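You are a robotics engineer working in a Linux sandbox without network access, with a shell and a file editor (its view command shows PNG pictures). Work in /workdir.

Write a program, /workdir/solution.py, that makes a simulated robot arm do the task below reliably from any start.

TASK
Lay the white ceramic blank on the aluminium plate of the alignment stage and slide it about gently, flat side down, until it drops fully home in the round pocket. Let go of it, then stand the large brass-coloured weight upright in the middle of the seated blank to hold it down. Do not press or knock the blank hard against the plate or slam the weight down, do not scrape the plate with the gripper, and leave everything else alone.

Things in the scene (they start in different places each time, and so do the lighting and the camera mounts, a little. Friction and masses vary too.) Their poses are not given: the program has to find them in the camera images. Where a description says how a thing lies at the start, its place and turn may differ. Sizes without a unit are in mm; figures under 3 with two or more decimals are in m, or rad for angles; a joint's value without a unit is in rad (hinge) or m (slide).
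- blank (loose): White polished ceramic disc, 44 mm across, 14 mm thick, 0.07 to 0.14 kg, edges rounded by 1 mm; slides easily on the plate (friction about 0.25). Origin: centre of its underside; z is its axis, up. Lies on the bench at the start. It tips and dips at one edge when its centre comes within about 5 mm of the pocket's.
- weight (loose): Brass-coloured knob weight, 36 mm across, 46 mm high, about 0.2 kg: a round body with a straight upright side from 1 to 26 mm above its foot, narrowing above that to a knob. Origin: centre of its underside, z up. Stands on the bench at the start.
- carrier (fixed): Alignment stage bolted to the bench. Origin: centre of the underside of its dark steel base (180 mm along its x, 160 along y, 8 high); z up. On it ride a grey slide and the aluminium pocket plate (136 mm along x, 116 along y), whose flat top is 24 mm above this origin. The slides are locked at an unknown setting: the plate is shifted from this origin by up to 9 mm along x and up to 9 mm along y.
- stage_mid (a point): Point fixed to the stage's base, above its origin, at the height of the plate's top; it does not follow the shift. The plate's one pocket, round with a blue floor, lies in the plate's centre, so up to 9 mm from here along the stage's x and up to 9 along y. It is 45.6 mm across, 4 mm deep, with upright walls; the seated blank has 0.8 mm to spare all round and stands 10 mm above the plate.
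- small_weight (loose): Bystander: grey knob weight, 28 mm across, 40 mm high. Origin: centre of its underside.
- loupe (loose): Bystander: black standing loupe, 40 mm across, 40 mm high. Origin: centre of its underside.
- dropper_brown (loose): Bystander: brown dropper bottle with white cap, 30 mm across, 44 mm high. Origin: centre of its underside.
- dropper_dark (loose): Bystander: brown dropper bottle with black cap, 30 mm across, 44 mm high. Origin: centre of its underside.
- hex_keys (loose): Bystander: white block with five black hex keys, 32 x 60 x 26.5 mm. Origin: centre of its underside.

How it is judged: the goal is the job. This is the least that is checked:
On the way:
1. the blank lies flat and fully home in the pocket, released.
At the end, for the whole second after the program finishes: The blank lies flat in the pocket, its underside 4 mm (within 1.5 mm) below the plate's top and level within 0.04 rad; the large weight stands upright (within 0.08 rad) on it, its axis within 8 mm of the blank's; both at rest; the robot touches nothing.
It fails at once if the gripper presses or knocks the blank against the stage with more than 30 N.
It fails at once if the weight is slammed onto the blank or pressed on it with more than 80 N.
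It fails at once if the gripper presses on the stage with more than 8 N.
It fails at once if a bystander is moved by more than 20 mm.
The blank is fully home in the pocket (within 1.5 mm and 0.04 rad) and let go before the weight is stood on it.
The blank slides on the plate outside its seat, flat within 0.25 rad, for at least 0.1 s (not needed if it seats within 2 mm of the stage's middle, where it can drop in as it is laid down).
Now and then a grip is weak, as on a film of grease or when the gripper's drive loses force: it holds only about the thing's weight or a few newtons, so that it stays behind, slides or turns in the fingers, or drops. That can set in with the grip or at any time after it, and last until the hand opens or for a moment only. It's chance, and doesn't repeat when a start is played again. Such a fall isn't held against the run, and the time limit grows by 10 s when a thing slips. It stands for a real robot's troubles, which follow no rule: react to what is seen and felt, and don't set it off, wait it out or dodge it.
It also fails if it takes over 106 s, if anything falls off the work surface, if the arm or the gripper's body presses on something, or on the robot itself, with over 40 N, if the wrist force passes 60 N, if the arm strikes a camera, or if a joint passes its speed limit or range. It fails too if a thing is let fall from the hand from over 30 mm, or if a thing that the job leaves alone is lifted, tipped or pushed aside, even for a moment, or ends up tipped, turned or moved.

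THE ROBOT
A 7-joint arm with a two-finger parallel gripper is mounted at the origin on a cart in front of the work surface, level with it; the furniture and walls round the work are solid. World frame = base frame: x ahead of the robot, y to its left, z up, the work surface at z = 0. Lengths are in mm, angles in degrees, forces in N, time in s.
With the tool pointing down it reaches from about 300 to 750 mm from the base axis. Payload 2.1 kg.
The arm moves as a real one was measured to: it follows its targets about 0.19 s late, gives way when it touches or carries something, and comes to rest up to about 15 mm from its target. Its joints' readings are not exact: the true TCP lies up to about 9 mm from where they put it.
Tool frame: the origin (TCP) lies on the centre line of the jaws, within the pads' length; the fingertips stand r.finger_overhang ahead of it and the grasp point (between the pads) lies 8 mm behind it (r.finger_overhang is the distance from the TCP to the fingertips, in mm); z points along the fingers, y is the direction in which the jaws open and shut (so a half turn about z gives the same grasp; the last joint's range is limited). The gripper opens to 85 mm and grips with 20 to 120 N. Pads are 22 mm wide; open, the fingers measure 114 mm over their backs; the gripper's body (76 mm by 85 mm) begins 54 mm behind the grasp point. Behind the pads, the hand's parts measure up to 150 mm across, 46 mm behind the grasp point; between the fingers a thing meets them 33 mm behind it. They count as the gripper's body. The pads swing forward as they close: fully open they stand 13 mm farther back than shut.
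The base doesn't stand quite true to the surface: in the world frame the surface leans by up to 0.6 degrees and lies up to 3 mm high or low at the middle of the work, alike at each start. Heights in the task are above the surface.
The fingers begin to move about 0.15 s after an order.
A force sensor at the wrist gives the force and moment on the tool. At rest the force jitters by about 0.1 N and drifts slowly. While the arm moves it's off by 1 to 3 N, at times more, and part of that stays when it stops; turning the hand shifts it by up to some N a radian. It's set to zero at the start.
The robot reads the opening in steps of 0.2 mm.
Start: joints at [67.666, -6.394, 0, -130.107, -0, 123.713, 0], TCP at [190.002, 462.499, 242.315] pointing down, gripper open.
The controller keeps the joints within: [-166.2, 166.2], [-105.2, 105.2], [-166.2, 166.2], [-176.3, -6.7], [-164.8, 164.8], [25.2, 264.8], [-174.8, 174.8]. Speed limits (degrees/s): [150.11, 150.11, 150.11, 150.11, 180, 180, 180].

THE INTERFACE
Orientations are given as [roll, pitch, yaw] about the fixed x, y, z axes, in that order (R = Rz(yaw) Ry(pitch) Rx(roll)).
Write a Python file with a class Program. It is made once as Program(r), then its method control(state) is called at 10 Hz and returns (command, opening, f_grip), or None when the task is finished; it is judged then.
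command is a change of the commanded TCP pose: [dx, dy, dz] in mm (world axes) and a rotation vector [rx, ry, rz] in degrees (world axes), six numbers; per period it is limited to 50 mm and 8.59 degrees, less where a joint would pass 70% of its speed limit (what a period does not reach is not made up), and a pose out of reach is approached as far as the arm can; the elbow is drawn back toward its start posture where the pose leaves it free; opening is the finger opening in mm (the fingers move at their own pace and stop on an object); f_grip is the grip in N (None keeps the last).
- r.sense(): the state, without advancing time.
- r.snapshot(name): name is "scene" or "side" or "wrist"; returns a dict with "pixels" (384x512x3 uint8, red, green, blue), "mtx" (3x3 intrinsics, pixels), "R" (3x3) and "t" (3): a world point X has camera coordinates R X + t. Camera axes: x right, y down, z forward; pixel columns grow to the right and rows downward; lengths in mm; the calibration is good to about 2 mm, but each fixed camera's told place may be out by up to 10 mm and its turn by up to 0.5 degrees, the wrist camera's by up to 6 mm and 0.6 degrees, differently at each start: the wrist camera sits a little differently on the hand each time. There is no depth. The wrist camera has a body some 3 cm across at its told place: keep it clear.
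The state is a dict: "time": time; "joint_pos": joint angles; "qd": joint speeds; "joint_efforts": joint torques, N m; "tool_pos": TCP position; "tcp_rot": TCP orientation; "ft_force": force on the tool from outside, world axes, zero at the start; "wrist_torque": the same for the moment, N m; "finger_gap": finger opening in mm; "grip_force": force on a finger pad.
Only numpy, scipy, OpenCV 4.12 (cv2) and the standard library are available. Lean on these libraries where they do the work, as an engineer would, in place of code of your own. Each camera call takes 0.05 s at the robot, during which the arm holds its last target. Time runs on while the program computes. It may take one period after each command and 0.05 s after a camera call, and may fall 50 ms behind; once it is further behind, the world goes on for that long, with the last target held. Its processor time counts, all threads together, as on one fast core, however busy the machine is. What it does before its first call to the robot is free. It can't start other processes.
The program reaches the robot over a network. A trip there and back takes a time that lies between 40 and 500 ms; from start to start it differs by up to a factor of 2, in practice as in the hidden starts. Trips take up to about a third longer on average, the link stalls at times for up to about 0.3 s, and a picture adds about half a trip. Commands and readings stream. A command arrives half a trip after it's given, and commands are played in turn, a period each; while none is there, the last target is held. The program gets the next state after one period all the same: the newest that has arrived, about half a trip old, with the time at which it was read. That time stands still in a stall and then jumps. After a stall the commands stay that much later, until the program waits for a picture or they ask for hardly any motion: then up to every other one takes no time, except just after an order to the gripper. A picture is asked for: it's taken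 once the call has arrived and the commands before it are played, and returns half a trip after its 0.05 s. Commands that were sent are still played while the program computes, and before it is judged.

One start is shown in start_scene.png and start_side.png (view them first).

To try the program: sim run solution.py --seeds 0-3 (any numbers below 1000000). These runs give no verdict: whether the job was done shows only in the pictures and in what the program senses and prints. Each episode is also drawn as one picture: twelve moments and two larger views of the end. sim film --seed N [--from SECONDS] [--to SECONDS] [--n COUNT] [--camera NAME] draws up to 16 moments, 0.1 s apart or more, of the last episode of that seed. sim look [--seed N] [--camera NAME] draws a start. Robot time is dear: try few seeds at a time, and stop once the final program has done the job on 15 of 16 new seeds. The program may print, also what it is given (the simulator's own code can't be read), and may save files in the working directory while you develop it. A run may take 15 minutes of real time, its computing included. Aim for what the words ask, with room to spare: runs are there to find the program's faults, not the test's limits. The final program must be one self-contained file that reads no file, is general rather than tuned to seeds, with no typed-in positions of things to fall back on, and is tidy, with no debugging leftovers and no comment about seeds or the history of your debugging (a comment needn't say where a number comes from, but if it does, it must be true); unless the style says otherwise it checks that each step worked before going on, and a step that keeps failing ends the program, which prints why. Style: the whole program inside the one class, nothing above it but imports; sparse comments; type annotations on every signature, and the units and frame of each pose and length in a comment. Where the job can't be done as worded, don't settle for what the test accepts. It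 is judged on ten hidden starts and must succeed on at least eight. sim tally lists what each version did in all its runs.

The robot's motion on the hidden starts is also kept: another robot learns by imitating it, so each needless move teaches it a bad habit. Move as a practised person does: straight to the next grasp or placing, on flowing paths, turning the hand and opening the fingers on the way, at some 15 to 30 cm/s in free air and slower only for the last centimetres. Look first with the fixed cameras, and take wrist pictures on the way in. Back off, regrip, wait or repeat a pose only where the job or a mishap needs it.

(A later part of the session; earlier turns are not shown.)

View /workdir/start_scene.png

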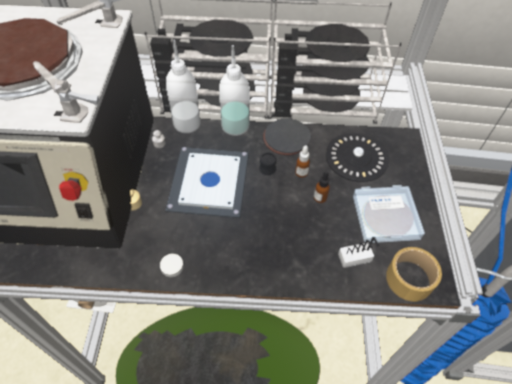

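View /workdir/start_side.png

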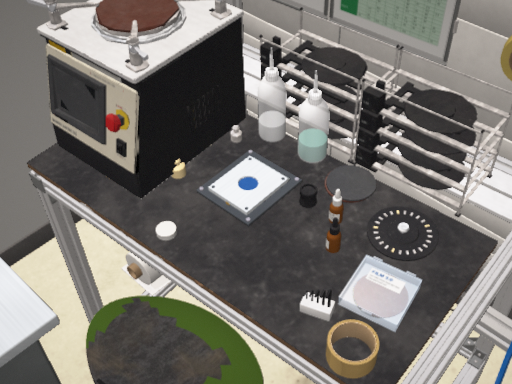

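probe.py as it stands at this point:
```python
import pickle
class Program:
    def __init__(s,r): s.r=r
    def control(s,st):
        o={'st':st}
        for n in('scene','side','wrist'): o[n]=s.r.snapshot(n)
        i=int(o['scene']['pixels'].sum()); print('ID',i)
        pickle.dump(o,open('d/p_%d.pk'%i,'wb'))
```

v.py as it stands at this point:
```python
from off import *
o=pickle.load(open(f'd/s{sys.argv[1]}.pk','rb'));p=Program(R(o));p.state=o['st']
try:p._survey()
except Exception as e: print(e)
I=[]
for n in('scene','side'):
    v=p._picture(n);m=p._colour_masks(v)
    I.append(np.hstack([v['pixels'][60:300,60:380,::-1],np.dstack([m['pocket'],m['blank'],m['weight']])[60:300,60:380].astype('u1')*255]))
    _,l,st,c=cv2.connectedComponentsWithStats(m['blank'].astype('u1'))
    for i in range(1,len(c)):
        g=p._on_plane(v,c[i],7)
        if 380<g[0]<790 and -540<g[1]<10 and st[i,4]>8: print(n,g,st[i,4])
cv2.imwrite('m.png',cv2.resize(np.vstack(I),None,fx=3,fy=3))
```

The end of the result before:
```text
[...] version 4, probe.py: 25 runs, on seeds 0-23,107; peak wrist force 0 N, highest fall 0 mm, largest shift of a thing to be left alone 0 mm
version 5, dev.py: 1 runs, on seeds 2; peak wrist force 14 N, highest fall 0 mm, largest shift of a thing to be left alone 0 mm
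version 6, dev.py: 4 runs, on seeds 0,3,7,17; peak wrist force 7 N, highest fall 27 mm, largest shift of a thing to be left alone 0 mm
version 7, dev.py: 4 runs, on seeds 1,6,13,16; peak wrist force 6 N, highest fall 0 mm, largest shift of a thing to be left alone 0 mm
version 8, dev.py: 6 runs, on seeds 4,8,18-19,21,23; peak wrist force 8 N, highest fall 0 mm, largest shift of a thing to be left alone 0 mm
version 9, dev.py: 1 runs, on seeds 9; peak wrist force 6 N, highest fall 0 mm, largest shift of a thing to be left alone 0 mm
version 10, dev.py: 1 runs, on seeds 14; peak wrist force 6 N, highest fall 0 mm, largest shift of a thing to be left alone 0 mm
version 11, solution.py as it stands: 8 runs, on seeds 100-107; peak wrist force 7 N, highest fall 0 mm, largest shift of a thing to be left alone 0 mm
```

```bash
cd /workdir && sed -n 305,526p solution.py
```

```bash
cd /workdir && cat off.py sc.py; sim run probe.py --seeds 205,207,208,215,217,221,231,233,243,248,262,267,269 | awk '/^seed [0-9]+:/{s=$2; sub(":","",s)} /ID/{system("mv d/p_"$2".pk d/s"s".pk")}'; ls d | grep '^s2'
```

```text
    def _holding(self, kind: str, place: Array, azimuth: float, lean: float) -> Array:
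        """The pose for a grasp: the thing's axis passes close to the pads' lowest corners."""
        across = np.interp(lean, (10, 30, 45), (1.5, 8.5, 11))
        height = self.TIP_HEIGHT[kind] + (11 - across) * np.sin(np.radians(lean))
        touch = self._rotation(azimuth, lean) @ [across, 0, self._fingertips(self.WIDTH[kind])]
        return np.r_[place + height * self.UP - touch, azimuth, lean]

    def _choose_grasp(self, kind: str) -> tuple[float, float]:
        """The azimuth and lean with the most room, the lean being kept for the set-down."""
        azimuths, leans = np.arange(-180.0, -19, 10), np.arange(10.0, 46, 5)
        here = self._crowding(kind, self.place[kind], azimuths, leans)
        there = self._crowding(kind, self._destination(kind), azimuths, leans)
        cost = here + there.min(axis=0) + 0.01 * leans**2 + 0.004 * (azimuths[:, None] + 90) ** 2
        i, j = np.unravel_index(cost.argmin(), cost.shape)
        return azimuths[i], leans[j]

    def _choose_setdown(self, kind: str, lean: float) -> float:
        azimuths = self.pose[3] + np.arange(-90.0, 91, 10)
        cost = self._crowding(kind, self._destination(kind), azimuths, np.array([lean]))[:, 0]
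        return azimuths[(cost + 0.004 * (azimuths - self.pose[3]) ** 2).argmin()]

    def _destination(self, kind: str) -> Array:
        return self.place["pocket"] + (0 if kind == "blank" else self.BLANK_HEIGHT - self.POCKET_DEPTH) * self.UP

    def _crowding(self, kind: str, place: Array, azimuths: Array, leans: Array) -> Array:
        """Penalty [azimuth, lean] for lack of room or reach, holding a thing at a place."""
        poses = np.array([self._holding(kind, place, a, b) for a in azimuths for b in leans])
        rot = self._rotation(poses[:, 3], poses[:, 4])
        half = self.OPEN / 2
        # Balls (x, y, z, radius) that cover the hand; tool frame, mm.
        fingers = [(6, half + 4, -1, 6), (6, half + 4, -16, 6), (0, half + 8, -12, 8), (7, half + 15, -34, 12)]
        body = [(5, 55, -55, 14), (5, 50, -80, 14), (14, 18, -84, 26)]
        balls = [(sx * x, sy * y, z, radius) for x, y, z, radius in fingers + body for sx in (1, -1) for sy in (1, -1)]
        balls = np.array(balls + [(0, 0, -115, 42), (0, 0, -170, 48), (-76, -24, -132, 22), (55, 55, -190, 32)])
        centres = poses[:, None, :3] + balls[:, :3] @ rot.transpose(0, 2, 1)
        radii = balls[:, 3]

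        def short(room: np.ndarray, wanted: float) -> np.ndarray:
            return np.maximum(wanted - room, 0).max(axis=1) ** 2

        machine = self._machine_distance(centres) - radii
        tips = 4 * len(fingers)
        cost = 0.1 * short(machine[:, :tips], 10) + short(machine[:, tips:], 22)
        cost += short(self.BENCH_HIGH[0] - centres[..., 0] - radii, 10)
        cells = np.moveaxis((centres[..., :2] - self.grid[0, 0, :2]) / self.CELL, -1, 0)
        for height, taken, wanted in self._obstacles(place):
            aside = ndimage.map_coordinates(ndimage.distance_transform_edt(~taken), cells, order=1, mode="nearest")
            over = np.maximum(centres[..., 2] - self._bench_level() - height, 0)
            cost += 2 * short(np.hypot(aside * self.CELL, over) - radii, wanted)
        forearm, radii, stretch = self._forearm(poses[:, :3], rot[:, :, 2])
        cost += 2 * short(self._machine_distance(forearm) - radii, 25) + short(690 - stretch[:, None], 15)
        return cost.reshape(len(azimuths), len(leans))

    def _obstacles(self, place: Array) -> list[tuple[float, Array, float]]:
        """(height, cells taken, room wanted) for what stands round a place."""
        found = [(self.CLUTTER_HEIGHT, self.clutter, 16.0)]
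        if self._on_bench(place):
            found += [(self.PLATE_TOP, self.plate, 12.0), (8.0, self.stage, 4.0)]
        return [entry for entry in found if entry[1].any()]

    def _on_bench(self, place: Array) -> bool:
        return place[2] < self._bench_level() + self.PLATE_TOP / 2

    def _bench_level(self) -> float:
        return self.place["pocket"][2] - self.PLATE_TOP

    def _machine_distance(self, points: Array) -> Array:
        """Distance of points from the machine, negative inside it."""
        local = (points - self.machine) @ self.MACHINE_AXES
        beyond = local * [-1, -1, 1] - [0, 0, self.MACHINE_HEIGHT]
        return np.linalg.norm(np.maximum(beyond, 0), axis=-1) + np.minimum(beyond.max(axis=-1), 0)

    def _forearm(self, tcp: Array, pointing: Array) -> tuple[Array, Array, Array]:
        """Balls that cover wrist and forearm with the elbow up, and the shoulder-to-wrist distance."""
        def unit(v: np.ndarray) -> np.ndarray:
            return v / np.linalg.norm(v, axis=1, keepdims=True)

        upper, lower = np.hypot(316, 82.5), np.hypot(384, 82.5)
        wrist = head = tcp - self.TOOL * pointing
        for _ in range(4):
            span = wrist - 333 * self.UP
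            stretch = np.linalg.norm(span, axis=1)
            bend = np.arccos(np.minimum((stretch**2 + lower**2 - upper**2) / (2 * stretch * lower), 1))
            pitch = (np.arcsin(span[:, 2] / stretch) - bend - np.arctan2(82.5, 384))[:, None]
            along = unit(span * [1, 1, 0]) * np.cos(pitch) + self.UP * np.sin(pitch)
            side = unit(np.cross(along, pointing))
            wrist = head - 88 * np.cross(pointing, side)
        side *= np.sign(side[:, 1:2])
        # (back along the forearm, out to its bulging side, radius), mm from the wrist.
        layout = [(0, 80, 52), (50, 85, 45), (95, 80, 42), (145, 60, 45), (190, 20, 58), (250, 0, 60)]
        centres = [head] + [wrist - back * along + out * side for back, out, _ in layout]
        return np.stack(centres, axis=1), np.array([60] + [ball[2] for ball in layout]), stretch

    # ---------------------------------------------------------------- seeing

    def _picture(self, name: str) -> View:
        """A snapshot, with the camera's place ("eye") and the TCP's frame ("hand"); world frame, mm."""
        view = dict(self.r.snapshot(name))
        self.state = self.r.sense()
        view["eye"] = -view["R"].T @ view["t"]
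        if name == "wrist" and self.mount:
            rot = view["R"].T @ self.mount[1].T
            view["hand"] = view["eye"] - rot @ self.mount[0], rot
            view["eye"] = view["eye"] + rot @ self.mount_error
        return view

    @staticmethod
    def _project(view: View, points: Array) -> Array:
        pixels = (points - view["eye"]) @ (view["mtx"] @ view["R"]).T
        return pixels[..., :2] / pixels[..., 2:]

    @staticmethod
    def _on_plane(view: View, pixel: Any, height: float) -> Array:
        ray = np.linalg.solve(view["mtx"] @ view["R"], np.r_[pixel, 1])
        return view["eye"] + ray * (height - view["eye"][2]) / ray[2]

    @staticmethod
    def _sample(image: Array, pixels: Array) -> Array:
        return ndimage.map_coordinates(image, [pixels[..., 1], pixels[..., 0]], order=1, mode="nearest")

    def _solid(self, kind: str) -> Array:
        """Points round a thing, from its origin."""
        turn = np.linspace(0, 2 * np.pi, 48, endpoint=False)
        return np.vstack([np.c_[r * np.cos(turn), r * np.sin(turn), np.full(48, z)] for r, z in self.RINGS[kind]])

    def _survey(self) -> None:
        """Finds the pocket, the blank, the weight and the clutter with the fixed cameras."""
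        axes = [np.arange(low, high, self.CELL) for low, high in zip(self.BENCH_LOW, self.BENCH_HIGH)]
        self.grid = np.stack(np.meshgrid(*axes, [0.0], indexing="ij"), axis=-1)[:, :, 0]
        views = [self._picture("scene"), self._picture("side")]
        masks = [self._colour_masks(view) for view in views]
        pockets = [self._spot(view, mask, "pocket", self.PLATE_TOP) for view, mask in zip(views, masks)]
        if not all(pockets):
            raise self.Failure("the pocket is not in sight")
        self.place["pocket"] = np.mean([found[0][1] for found in pockets], axis=0)
        for view, found in zip(views, pockets):
            view["eye"] = view["eye"] + self.place["pocket"] - found[0][1]
        for kind in self.WIDTH:
            first, second = (self._spot(view, mask, kind, 0.0) for view, mask in zip(views, masks))
            pairs = [(a + b, (p + q) / 2) for a, p in first for b, q in second if np.linalg.norm(p - q) < 25]
            if not pairs + first + second:
                raise self.Failure(f"the {kind} is not in sight")
            self.place[kind] = max(pairs + first + second, key=lambda found: found[0])[1]
        self._map_clutter(views, masks)
        self._shift_survey(self.BENCH_LEVEL * self.UP)

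    def _shift_survey(self, shift: Array) -> None:
        """Moves all that the fixed cameras found by a shift (world frame, mm)."""
        self.grid, self.machine = self.grid + shift, self.machine + shift
        self.place = {name: place + shift for name, place in self.place.items()}

    def _colour_masks(self, view: View) -> dict[str, Array]:
        pixels = view["pixels"].astype(np.float32)
        u, v = self._project(view, self.grid[::4, ::4]).reshape(-1, 2).T.astype(int)
        inside = (u >= 0) & (v >= 0) & (u < pixels.shape[1]) & (v < pixels.shape[0])
        seen = pixels[v[inside], u[inside]]
        bench = np.median(seen, axis=0)
        grey = pixels.mean(axis=2)
        red, green, blue = np.moveaxis(pixels * (bench.mean() / bench), -1, 0)
        backdrop = cv2.medianBlur(np.clip(grey, 0.7 * bench.mean(), 1.5 * bench.mean()).astype(np.uint8), 61)
        bright = grey > backdrop + 0.28 * (255 - backdrop)
        yellow = (green - blue > 0.13 * green) & (red - green < 0.25 * green)
        unlike_bench = (np.abs(np.log((grey + 1) / backdrop)) > 0.27) | (red - blue > 20)
        return {
            "pocket": blue - red > 0.3 * blue + 15,
            "blank": bright & ~ndimage.binary_opening(yellow & bright, iterations=2),
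            "weight": bright & yellow,
            "any": ndimage.binary_closing(unlike_bench, iterations=2),
        }

    def _spot(self, view: View, masks: dict[str, Array], kind: str, height: float) -> list[tuple[float, Array]]:
        """(overlap, place) of the patches that look like a thing standing at a height, best first."""
        _, labels, stats, centres = cv2.connectedComponentsWithStats(masks[kind].astype(np.uint8))
        wall = np.array([(x, -10, z) for x in (0, 380) for z in (5, 150)]) @ self.MACHINE_AXES.T + self.MACHINE_CORNER
        clear = np.ones(labels.shape, np.uint8)
        cv2.fillConvexPoly(clear, cv2.convexHull(self._project(view, wall).astype(np.int32)), 0)
        solid, found = self._solid(kind), []
        middle = solid[:, 2].mean()
        for label in 1 + np.flatnonzero(stats[1:, 4] > 30):
            guess = self._on_plane(view, centres[label], height + middle) - middle * self.UP
            if np.any(guess[:2] < self.BENCH_LOW) or np.any(guess[:2] > self.BENCH_HIGH):
                continue
            outline = self._project(view, guess + solid)
            corner = np.floor(outline.min(axis=0))
            shape = np.zeros(np.ceil(np.ptp(outline, axis=0)[::-1]).astype(int) + 2, np.uint8)
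            cv2.fillConvexPoly(shape, cv2.convexHull((16 * (outline - corner)).astype(np.int32)), 1, shift=4)
            if not 0.2 < stats[label, 4] / shape.sum() < 1.6:
                continue
            patch = (labels == label).astype(np.uint8)
            slack = max(shape.shape) // 2
            size = np.array(shape.shape[::-1]) + 2 * slack
            shared, exposed = (
                cv2.matchTemplate(cv2.getRectSubPix(image, size, corner - slack + (size - 1) / 2), shape, cv2.TM_CCORR)
                for image in (patch, patch | clear)
            )
            overlap = shared / (exposed + stats[label, 4] - shared + 0.1 * (shape.sum() - exposed))
            _, best, _, where = cv2.minMaxLoc(overlap)
            # In the open, other pale things overlap the blank's outline by more than half too.
            if best > (0.66 if kind == "blank" and self._machine_distance(guess) > 25 else 0.45):
                found.append((best, self._on_plane(view, self._project(view, guess) + where - slack, height)))
        return sorted(found, key=lambda entry: -entry[0])

    def _map_clutter(self, views: list[View], masks: list[dict[str, Array]]) -> None:
        """Marks the cells of the stage, and those where both cameras show something tall."""
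        def both(name: str, heights: tuple[float, ...]) -> np.ndarray:
            hits = [
                self._sample(mask[name].astype(np.float32), self._project(view, self.grid + z * self.UP)) > 0.3
                for view, mask in zip(views, masks) for z in heights
            ]
            return np.all(hits, axis=0)

        labels, _ = ndimage.label(ndimage.binary_fill_holes(both("blank", (self.PLATE_TOP,))))
        middle = ((self.place["pocket"][:2] - self.BENCH_LOW) / self.CELL).astype(int)
        offsets = self.grid[..., :2] - self.place["pocket"][:2]
        bright = labels == labels[tuple(middle)]

        def footprint(turn: float) -> np.ndarray:
            local = offsets @ Rotation.from_euler("z", turn).as_matrix()[:2, :2]
            return np.all(np.abs(local) < self.PLATE_HALF, axis=-1)

        turns = np.radians(np.arange(0, 180, 4))
        self.plate_turn = max(turns, key=lambda turn: np.count_nonzero(footprint(turn) & bright))
```

```text
import pickle,cv2,numpy as np,time,sys
from solution import Program
np.set_printoptions(precision=1,suppress=True,linewidth=200)
class R:
    finger_overhang=11.
    def __init__(s,o): s.o=o
    def snapshot(s,n): return s.o[n]
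    def sense(s): return s.o['st']
if __name__=='__main__':
  ims=[];M=[]
  for s in range(24):
    o=pickle.load(open(f'd/s{s}.pk','rb'));p=Program(R(o));p.state=o['st'];p._start_servo()
    t=time.process_time();p._survey();t1=time.process_time();print(s,end=' ');p._calibrate_wrist();t2=time.process_time();M.append(p.mount_error)
    p._choose_grasp('blank');t3=time.process_time();p._choose_grasp('weight')
    if s<2: print(t1-t,t2-t1,t3-t2)
    v=p._picture('side');px=p._project(v,p.grid+[0,0,12]).astype('f4');im=cv2.remap(v['pixels'][...,::-1].copy(),px[...,0],px[...,1],1)
    im=cv2.resize(im,None,fx=2,fy=2)
    for m,c in((p.clutter,(0,0,255)),(p.plate,(255,0,0))): cv2.drawContours(im,[k*2 for k in cv2.findContours(m.astype('u1'),1,1)[0]],-1,c)
    for k,c in(('blank',(0,255,0)),('weight',(255,0,255))): cv2.circle(im,tuple(((p.place[k][:2]-p.BENCH_LOW)/1.5)[::-1].astype(int).tolist()),14,c)
    ims.append(im[::-1,::-1])
  print(np.mean(M,0),np.std(M,0))
  cv2.imwrite('m.png',np.vstack([np.hstack(ims[i:i+6]) for i in range(0,24,6)]))
from off import *
for s in range(24):
    o=pickle.load(open(f'd/s{s}.pk','rb'));p=Program(R(o));p.state=o['st'];p._survey();out=[]
    for n in('scene','side'):
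        v=p._picture(n);m=p._colour_masks(v)
        for k in('blank','weight','pocket'): out.append(k[0]+' '+' '.join('%.2f'%a+('(%d,%d)'%tuple(q[:2]) if i else '') for i,(a,q) in enumerate(p._spot(v,m,k,24. if k=='pocket' else 0.))))
    print(s,' | '.join(out))
s2.pk
s20.pk
s205.pk
s207.pk
s208.pk
s21.pk
s215.pk
s217.pk
s22.pk
s221.pk
s23.pk
s231.pk
s233.pk
s243.pk
s248.pk
s262.pk
s267.pk
s269.pk
```

```bash
cd /workdir && cat > hard.py <<'E'
from off import *
ims=[]
for s in map(int,sys.argv[1].split(',')):
    o=pickle.load(open(f'd/s{s}.pk','rb'));p=Program(R(o));p.state=o['st'];p._start_servo()
    try:
        p._survey();p._calibrate_wrist()
        out=[]
        for k in('blank','weight'):
            p.clutter &= np.linalg.norm(p.grid[..., :2] - p.place[k][:2], axis=-1) > 36
            a,l=p._choose_grasp(k); out.append(f"{k} {p.place[k][:2]} md {p._machine_distance(p.place[k]):.0f} az {a} lean {l} cost {p._crowding(k,p.place[k],np.array([a]),np.array([l]))[0,0]:.0f}")
        print(s,' | '.join(out))
    except Exception as e: print(s,'FAIL',e)
    row=[]
    for n in('scene','side'):
        v=p._picture(n);im=cv2.resize(v['pixels'][...,::-1].copy(),None,fx=2,fy=2)
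        for k,c in(('blank',(0,255,0)),('weight',(255,0,255)),('pocket',(0,0,255))):
            if k in p.place: cv2.polylines(im,[cv2.convexHull((2*p._project(v,p.place[k]+[0,0,3]+p._solid(k))).astype('i4'))],True,c)
        row.append(im[160:560,200:700])
    cv2.putText(row[0],str(s),(5,25),0,.8,(0,255,255),2)
    ims.append(np.hstack(row))
while len(ims)%2: ims.append(ims[0]*0)
cv2.imwrite('m.png',np.vstack([np.hstack(ims[i:i+2]) for i in range(0,len(ims),2)]))
E
python3 hard.py 205,208,221,231,233,248,267,269; cp m.png m2.png;python3 hard.py 207,217,243,262,215,107
```

View /workdir/m2.png

View /workdir/m.png

```text
205 blank [656.4 -26.2] md -7 az -90.0 lean 45.0 cost 1150 | weight [588.3 -77.4] md 40 az -90.0 lean 35.0 cost 0
208 blank [584.2 -28.6] md -9 az -90.0 lean 45.0 cost 349 | weight [ 479.2 -138.1] md 93 az -90.0 lean 25.0 cost 0
221 blank [651.8 -36.7] md 4 az -80.0 lean 45.0 cost 79 | weight [554.4 -91. ] md 51 az -90.0 lean 30.0 cost 0
231 blank [571.1 -36.3] md -3 az -90.0 lean 45.0 cost 145 | weight [ 534.6 -183.9] md 142 az -90.0 lean 15.0 cost 0
233 blank [451.9 -49.4] md 2 az -110.0 lean 45.0 cost 8 | weight [619.6 -97.8] md 62 az -90.0 lean 30.0 cost 0
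248 blank [610.9 -36.6] md 1 az -90.0 lean 45.0 cost 86 | weight [500.7 -71.8] md 28 az -110.0 lean 45.0 cost 28
267 blank [ 502.5 -504.3] md 460 az -60.0 lean 10.0 cost 0 | weight [ 518.7 -113.1] md 70 az -90.0 lean 30.0 cost 0
269 blank [571. -39.] md 0 az -80.0 lean 45.0 cost 136 | weight [483.3 -89.8] md 45 az -110.0 lean 35.0 cost 0
207 blank [ 515.9 -145.4] md 102 az -90.0 lean 20.0 cost 0 | weight [562.9 -41. ] md 2 az -90.0 lean 45.0 cost 62
217 blank [ 453.9 -255.1] md 208 az -90.0 lean 10.0 cost 0 | weight [604.4 -22. ] md -15 az -90.0 lean 45.0 cost 542
243 blank [ 529.6 -225.6] md 183 az -90.0 lean 10.0 cost 0 | weight [642.7 -36.7] md 3 az -80.0 lean 45.0 cost 782
262 blank [628.4 -86.4] md 51 az -110.0 lean 35.0 cost 0 | weight [559.3 -19.7] md -20 az -90.0 lean 45.0 cost 835
215 blank [ 685.6 -133.3] md 102 az -120.0 lean 25.0 cost 0 | weight [471.4 -58.3] md 12 az -110.0 lean 45.0 cost 38
107 FAIL the blank is not in sight
```

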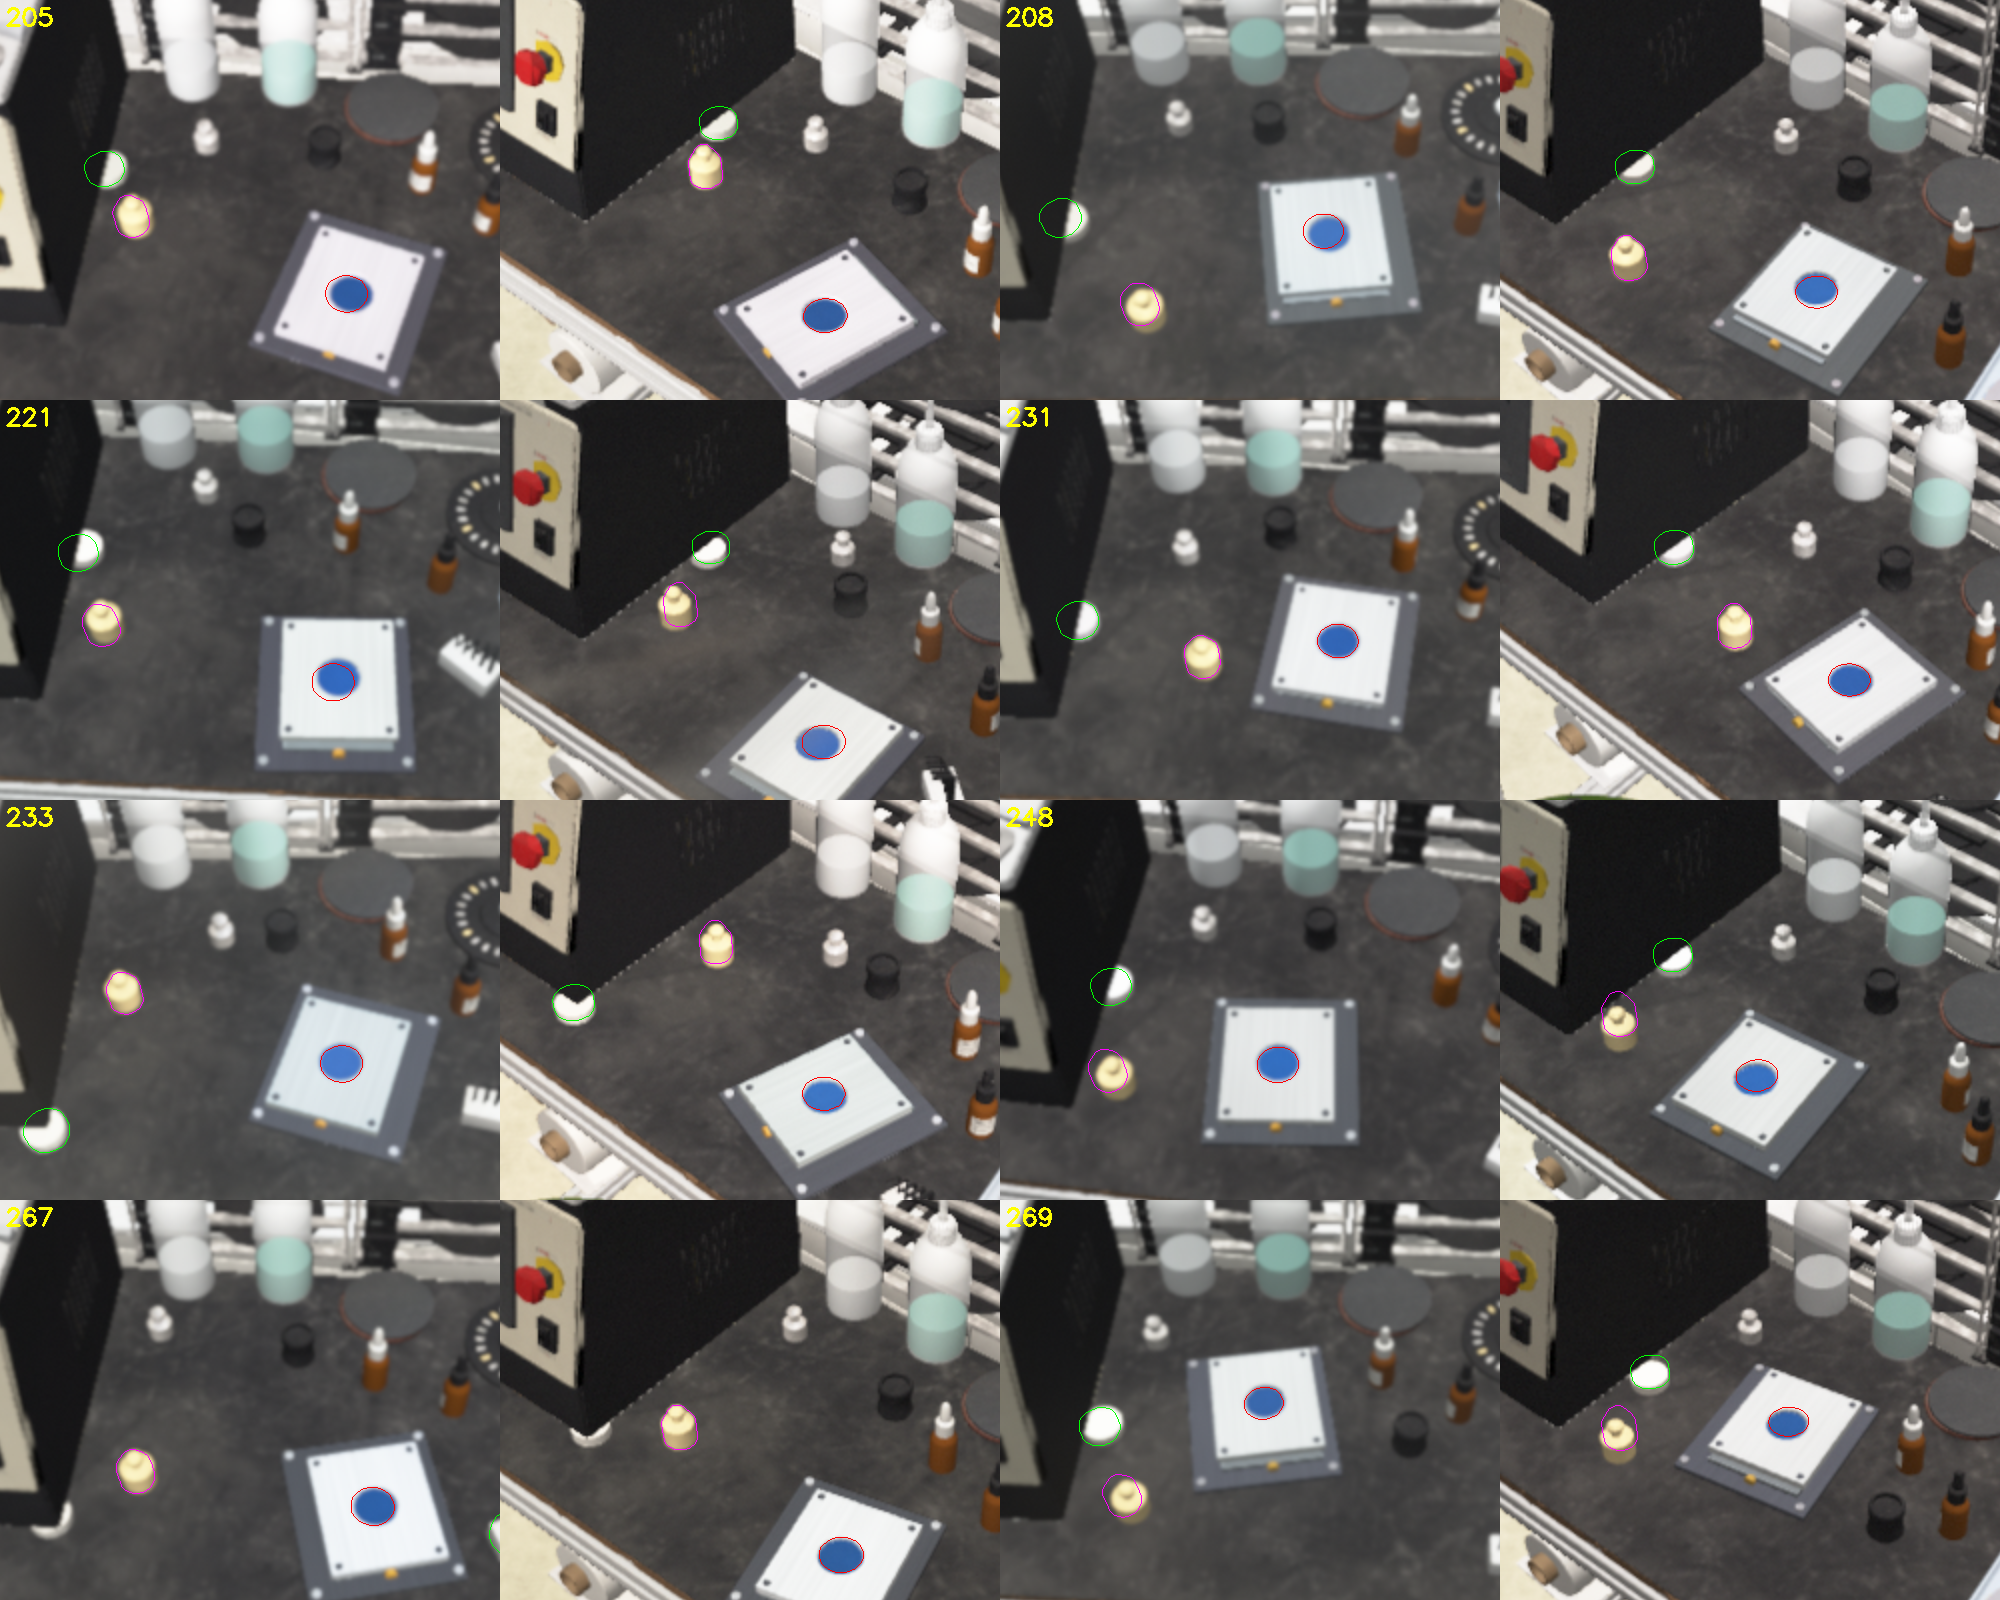

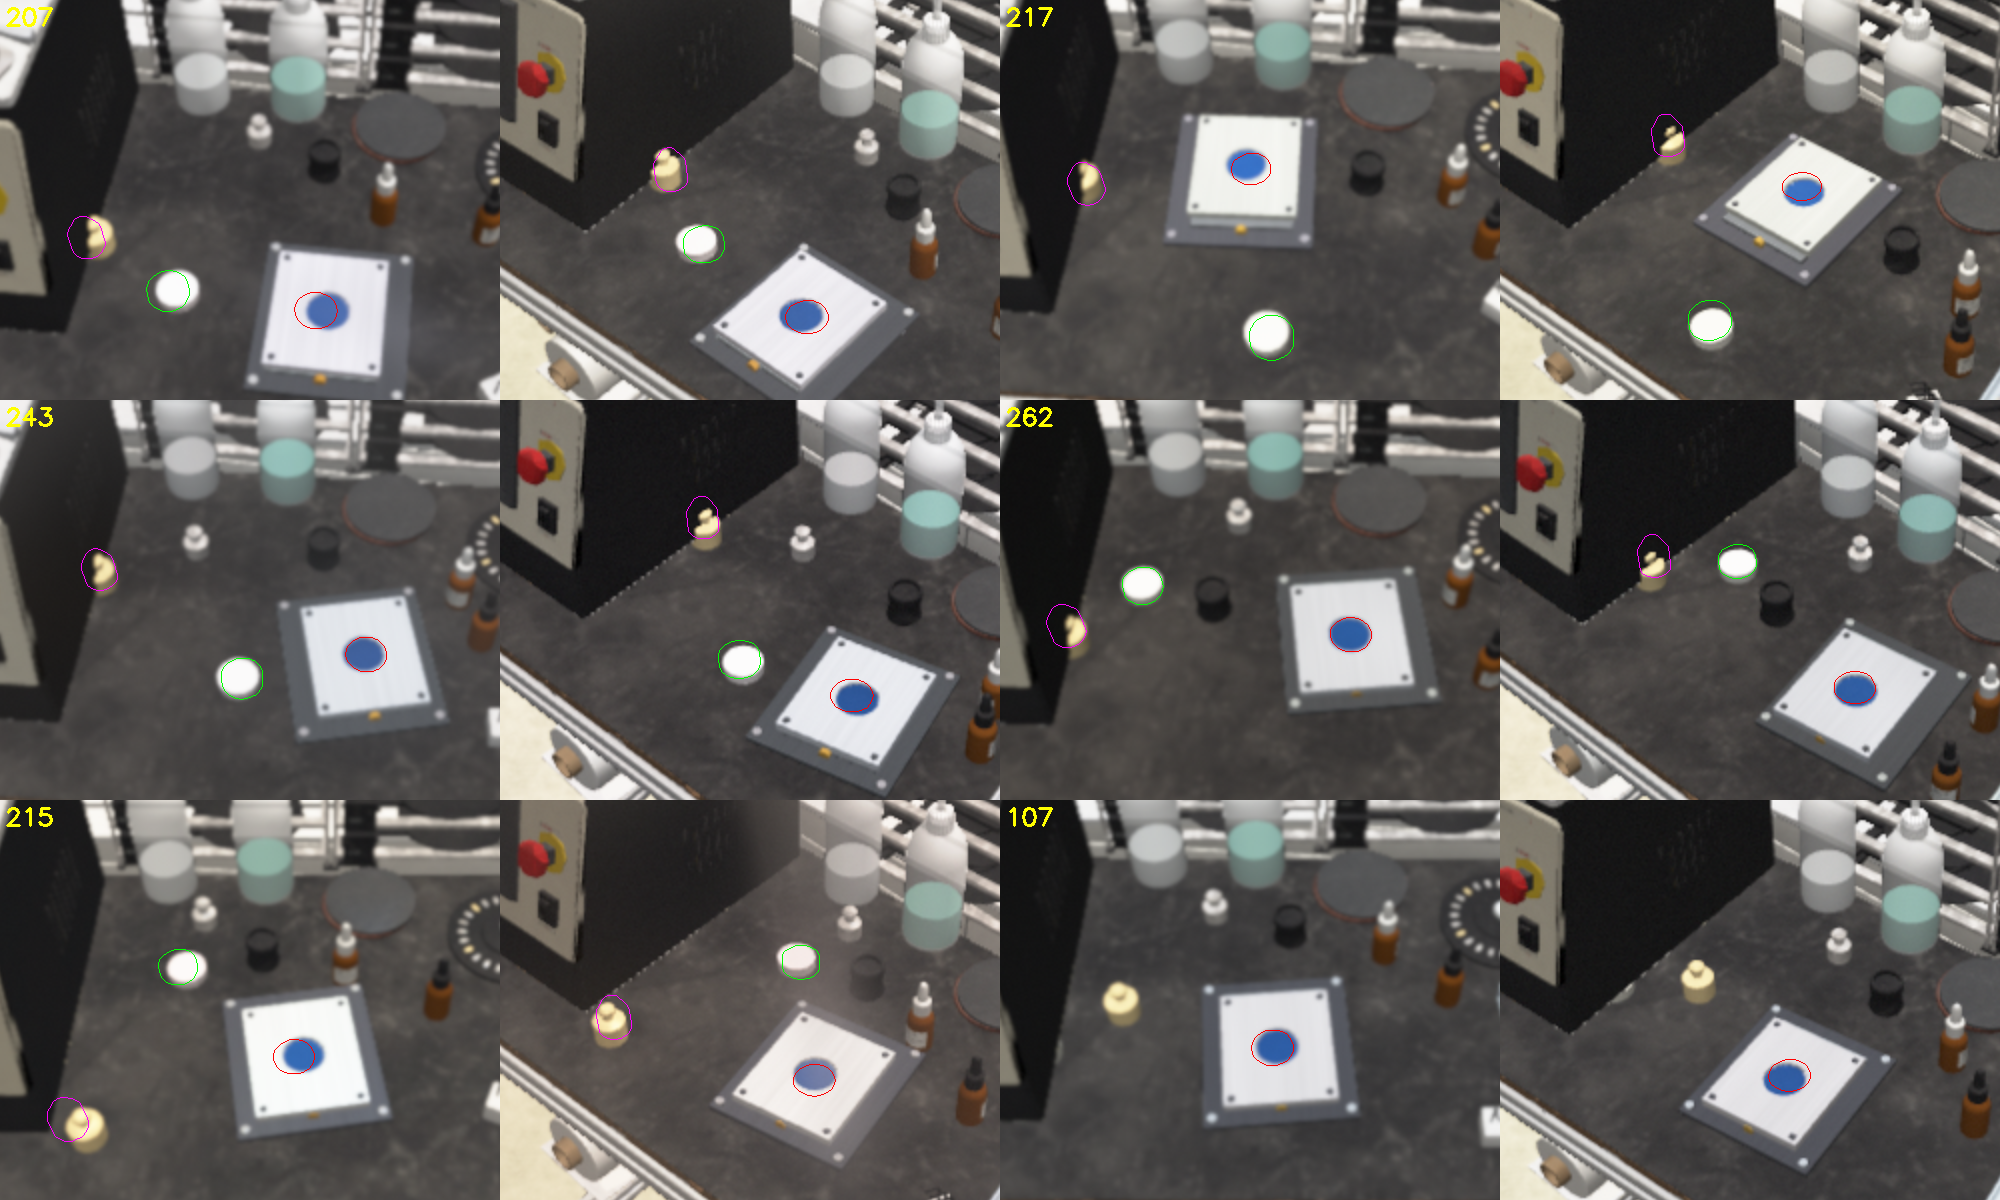

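```bash
cd /workdir && cat > sc.py <<'E'
from off import *
import glob,re
for s in sorted(int(re.findall(r'\d+',f)[0]) for f in glob.glob('d/s[0-9]*.pk')):
    o=pickle.load(open(f'd/s{s}.pk','rb'));p=Program(R(o));p.state=o['st'];out=[]
    try:p._survey()
    except Exception as e: out.append(str(e))
    for k in('blank','weight','pocket'):
      for n in('scene','side'):
        v=p._picture(n);m=p._colour_masks(v)
        out.append(k[0]+' '+' '.join('%.2f'%a+('(%d,%d)'%tuple(q[:2])) for i,(a,q) in enumerate(p._spot(v,m,k,24. if k=='pocket' else 0.))))
    print(s,' | '.join(out))
E
python3 sc.py; python3 v.py 267; cp solution.py v11.py
```

View /workdir/m.png

```text
0 b 0.93(439,-118) | b 0.90(430,-117) | w 0.75(686,-165) | w 0.84(673,-164) | p 0.82(550,-268) | p 0.83(539,-265)
1 b 0.92(606,-42) | b 0.92(599,-51) | w 0.84(701,-89) | w 0.82(696,-99) | p 0.85(590,-213) | p 0.83(586,-223)
2 b 0.95(510,-223) | b 0.91(525,-217) | w 0.70(511,-109) | w 0.58(535,-86) | p 0.82(545,-347) | p 0.89(565,-342)
3 b 0.89(640,-101) | b 0.77(641,-110) | w 0.72(433,-61) | w 0.63(440,-56) | p 0.86(510,-285) | p 0.86(510,-291)
4 b 0.93(534,-90) | b 0.78(535,-92) | w 0.72(567,-178) | w 0.59(575,-174) | p 0.82(552,-354) | p 0.84(550,-358)
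5 b 0.96(443,-69) | b 0.93(440,-61) | w 0.70(626,-170) | w 0.76(622,-165) | p 0.86(531,-343) | p 0.90(527,-338)
6 b 0.94(688,-233) | b 0.92(688,-232) | w 0.92(582,-41) | w 0.92(590,-28) | p 0.81(551,-339) | p 0.88(551,-336)
7 b 0.91(596,-70) | b 0.90(595,-60) | w 0.75(419,-158) | w 0.69(420,-147) | p 0.81(557,-211) | p 0.86(556,-202)
8 b 0.89(656,-42) | b 0.87(644,-46) | w 0.74(438,-170) | w 0.58(438,-158) | p 0.79(515,-289) | p 0.83(503,-292)
9 b 0.96(483,-127) | b 0.88(475,-124) | w 0.71(615,-175) | w 0.58(610,-162) | p 0.82(551,-306) | p 0.81(543,-302)
10 b 0.97(590,-233) | b 0.95(581,-222) | w 0.87(479,-114) | w 0.87(468,-104) | p 0.85(513,-348) | p 0.84(509,-336)
11 b 0.96(475,-173) | b 0.94(490,-160) | w 0.80(571,-144) | w 0.81(586,-131) | p 0.83(534,-388) | p 0.86(551,-375)
12 b 0.93(539,-229) | b 0.90(535,-217) | w 0.71(481,-89) | w 0.85(481,-63) | p 0.81(516,-370) | p 0.87(514,-360)
13 b 0.75(570,-27) | b 0.82(559,-26) | w 0.84(567,-130) | w 0.85(560,-131) | p 0.85(562,-343) | p 0.85(557,-343)
14 b 0.96(481,-59) | b 0.96(477,-72) | w 0.87(616,-167) | w 0.77(612,-178) | p 0.81(580,-327) | p 0.88(578,-339)
15 b 0.93(550,-74) | b 0.90(550,-70) | w 0.79(517,-178) | w 0.79(517,-176) | p 0.80(545,-345) | p 0.84(545,-340)
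16 b 0.89(542,-122) | b 0.80(552,-125) | w 0.89(666,-34) | w 0.92(677,-27) | p 0.83(546,-320) | p 0.87(558,-326)
17 b 0.97(489,-152) | b 0.94(475,-164) | w 0.89(549,-44) | w 0.88(534,-61) | p 0.83(546,-297) | p 0.82(535,-308)
18 b 0.94(573,-145) | b 0.92(570,-127) | w 0.86(627,-47) | w 0.90(623,-28) | p 0.76(611,-268) | p 0.82(611,-254)
19 b 0.95(529,-66) | b 0.94(542,-65) | w 0.85(467,-143) | w 0.83(481,-140) | p 0.80(548,-290) | p 0.84(562,-292)
20 b 0.92(443,-107) | b 0.96(440,-107) | w 0.72(604,-210) | w 0.70(600,-208) | p 0.83(539,-371) | p 0.84(538,-364)
21 b 0.92(682,-70) | b 0.88(661,-82) | w 0.80(430,-258) | w 0.79(413,-263) | p 0.86(578,-308) | p 0.85(562,-313)
22 b 0.90(520,-250) | b 0.82(532,-247) | w 0.69(573,-189) | w 0.60(597,-174) | p 0.77(557,-383) | p 0.84(570,-383)
23 b 0.98(599,-54) | b 0.94(585,-57) | w 0.77(477,-45) | w 0.79(466,-45) | p 0.82(518,-256) | p 0.82(506,-258)
107 the blank is not in sight | b  | b  | w 0.70(603,-99) | w 0.59(593,-80) | p 0.78(551,-278) | p 0.83(538,-272)
205 b 0.88(658,-29) | b 0.93(654,-23) 0.51(595,-37) | w 0.90(589,-80) | w 0.83(587,-75) | p 0.79(520,-329) | p 0.84(519,-324)
207 b 0.96(519,-153) 0.68(461,-506) | b 0.94(511,-136) | w 0.88(567,-49) | w 0.94(557,-32) | p 0.80(514,-316) | p 0.83(509,-296)
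208 b 0.86(584,-33) | b 0.87(585,-25) | w 0.77(479,-141) | w 0.72(478,-134) | p 0.83(574,-327) | p 0.87(580,-317)
215 b 0.94(685,-142) | b 0.92(686,-124) | w 0.79(470,-72) | w 0.79(471,-43) | p 0.82(565,-291) | p 
217 b 0.96(459,-247) | b 0.91(448,-262) | w 0.82(609,-17) | w 0.79(597,-25) | p 0.81(653,-191) | p 0.85(642,-206)
221 b 0.89(658,-38) | b 0.92(644,-34) | w 0.84(562,-92) | w 0.83(547,-85) | p 0.86(522,-351) | p 0.85(509,-344)
231 b 0.87(573,-36) | b 0.87(569,-36) | w 0.89(534,-183) | w 0.77(534,-185) | p 0.82(568,-325) | p 0.87(569,-327)
233 b 0.81(453,-45) | b 0.88(450,-53) | w 0.92(622,-93) | w 0.83(617,-101) | p 0.87(546,-340) | p 0.87(541,-345)
243 b 0.95(531,-219) | b 0.91(528,-231) | w 0.83(651,-27) | w 0.84(634,-45) | p 0.77(570,-346) | p 0.85(570,-359)
248 b 0.87(617,-34) | b 0.86(604,-38) | w 0.75(503,-74) | w 0.82(497,-69) | p 0.84(542,-245) | p 0.86(534,-249)
262 b 0.90(632,-83) | b 0.87(624,-88) | w 0.83(549,-29) | w 0.83(556,-19) | p 0.81(583,-322) | p 0.85(577,-327)
267 b 0.67(503,-506) | b 0.58(459,-32) | w 0.89(519,-115) | w 0.84(517,-110) | p 0.80(510,-364) | p 0.86(507,-360)
269 b 0.95(576,-38) | b 0.95(565,-39) | w 0.71(485,-95) | w 0.65(480,-84) | p 0.80(621,-219) | p 0.83(609,-220)
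scene [ 675.4 -401.2    7. ] 58316
scene [728.7 -85.4   7. ] 166
scene [ 782.2 -471.2    7. ] 11
scene [ 729.3 -346.6    7. ] 121
scene [ 767.7 -522.1    7. ] 86
scene [ 755.1 -463.7    7. ] 12
scene [ 740.5 -465.3    7. ] 13
scene [ 728.2 -471.6    7. ] 12
scene [ 715.6 -480.5    7. ] 11
scene [ 707.1 -491.9    7. ] 12
scene [ 702.2 -504.9    7. ] 11
scene [ 700.  -519.4    7. ] 15
scene [ 701.7 -533.6    7. ] 14
scene [ 512.3 -365.9    7. ] 3412
scene [ 565.6 -266.8    7. ] 24
scene [451.7 -45.6   7. ] 135
scene [ 504.  -512.2    7. ] 535
scene [ 456.8 -451.6    7. ] 29
scene [ 413.  -317.8    7. ] 26
side [728.6 -78.9   7. ] 166
side [ 723.9 -313.4    7. ] 132
side [451.7 -41.6   7. ] 127
side [ 782.  -475.1    7. ] 9
side [ 767.8 -469.9    7. ] 9
side [ 753.9 -467.9    7. ] 14
side [ 563.2 -263.2    7. ] 20
side [ 740.1 -469.6    7. ] 14
side [ 764.6 -518.6    7. ] 106
side [ 508.5 -357.2    7. ] 3237
side [ 726.1 -475.7    7. ] 13
side [ 714.9 -483.6    7. ] 14
side [ 705.7 -495.3    7. ] 14
side [ 606.8 -399.4    7. ] 23
side [ 700.3 -508.7    7. ] 14
side [ 698.2 -522.8    7. ] 15
side [ 699.7 -537.6    7. ] 13
side [ 409.6 -312.     7. ] 23
side [ 499.3 -509.2    7. ] 638
side [ 452.5 -448.6    7. ] 28
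```

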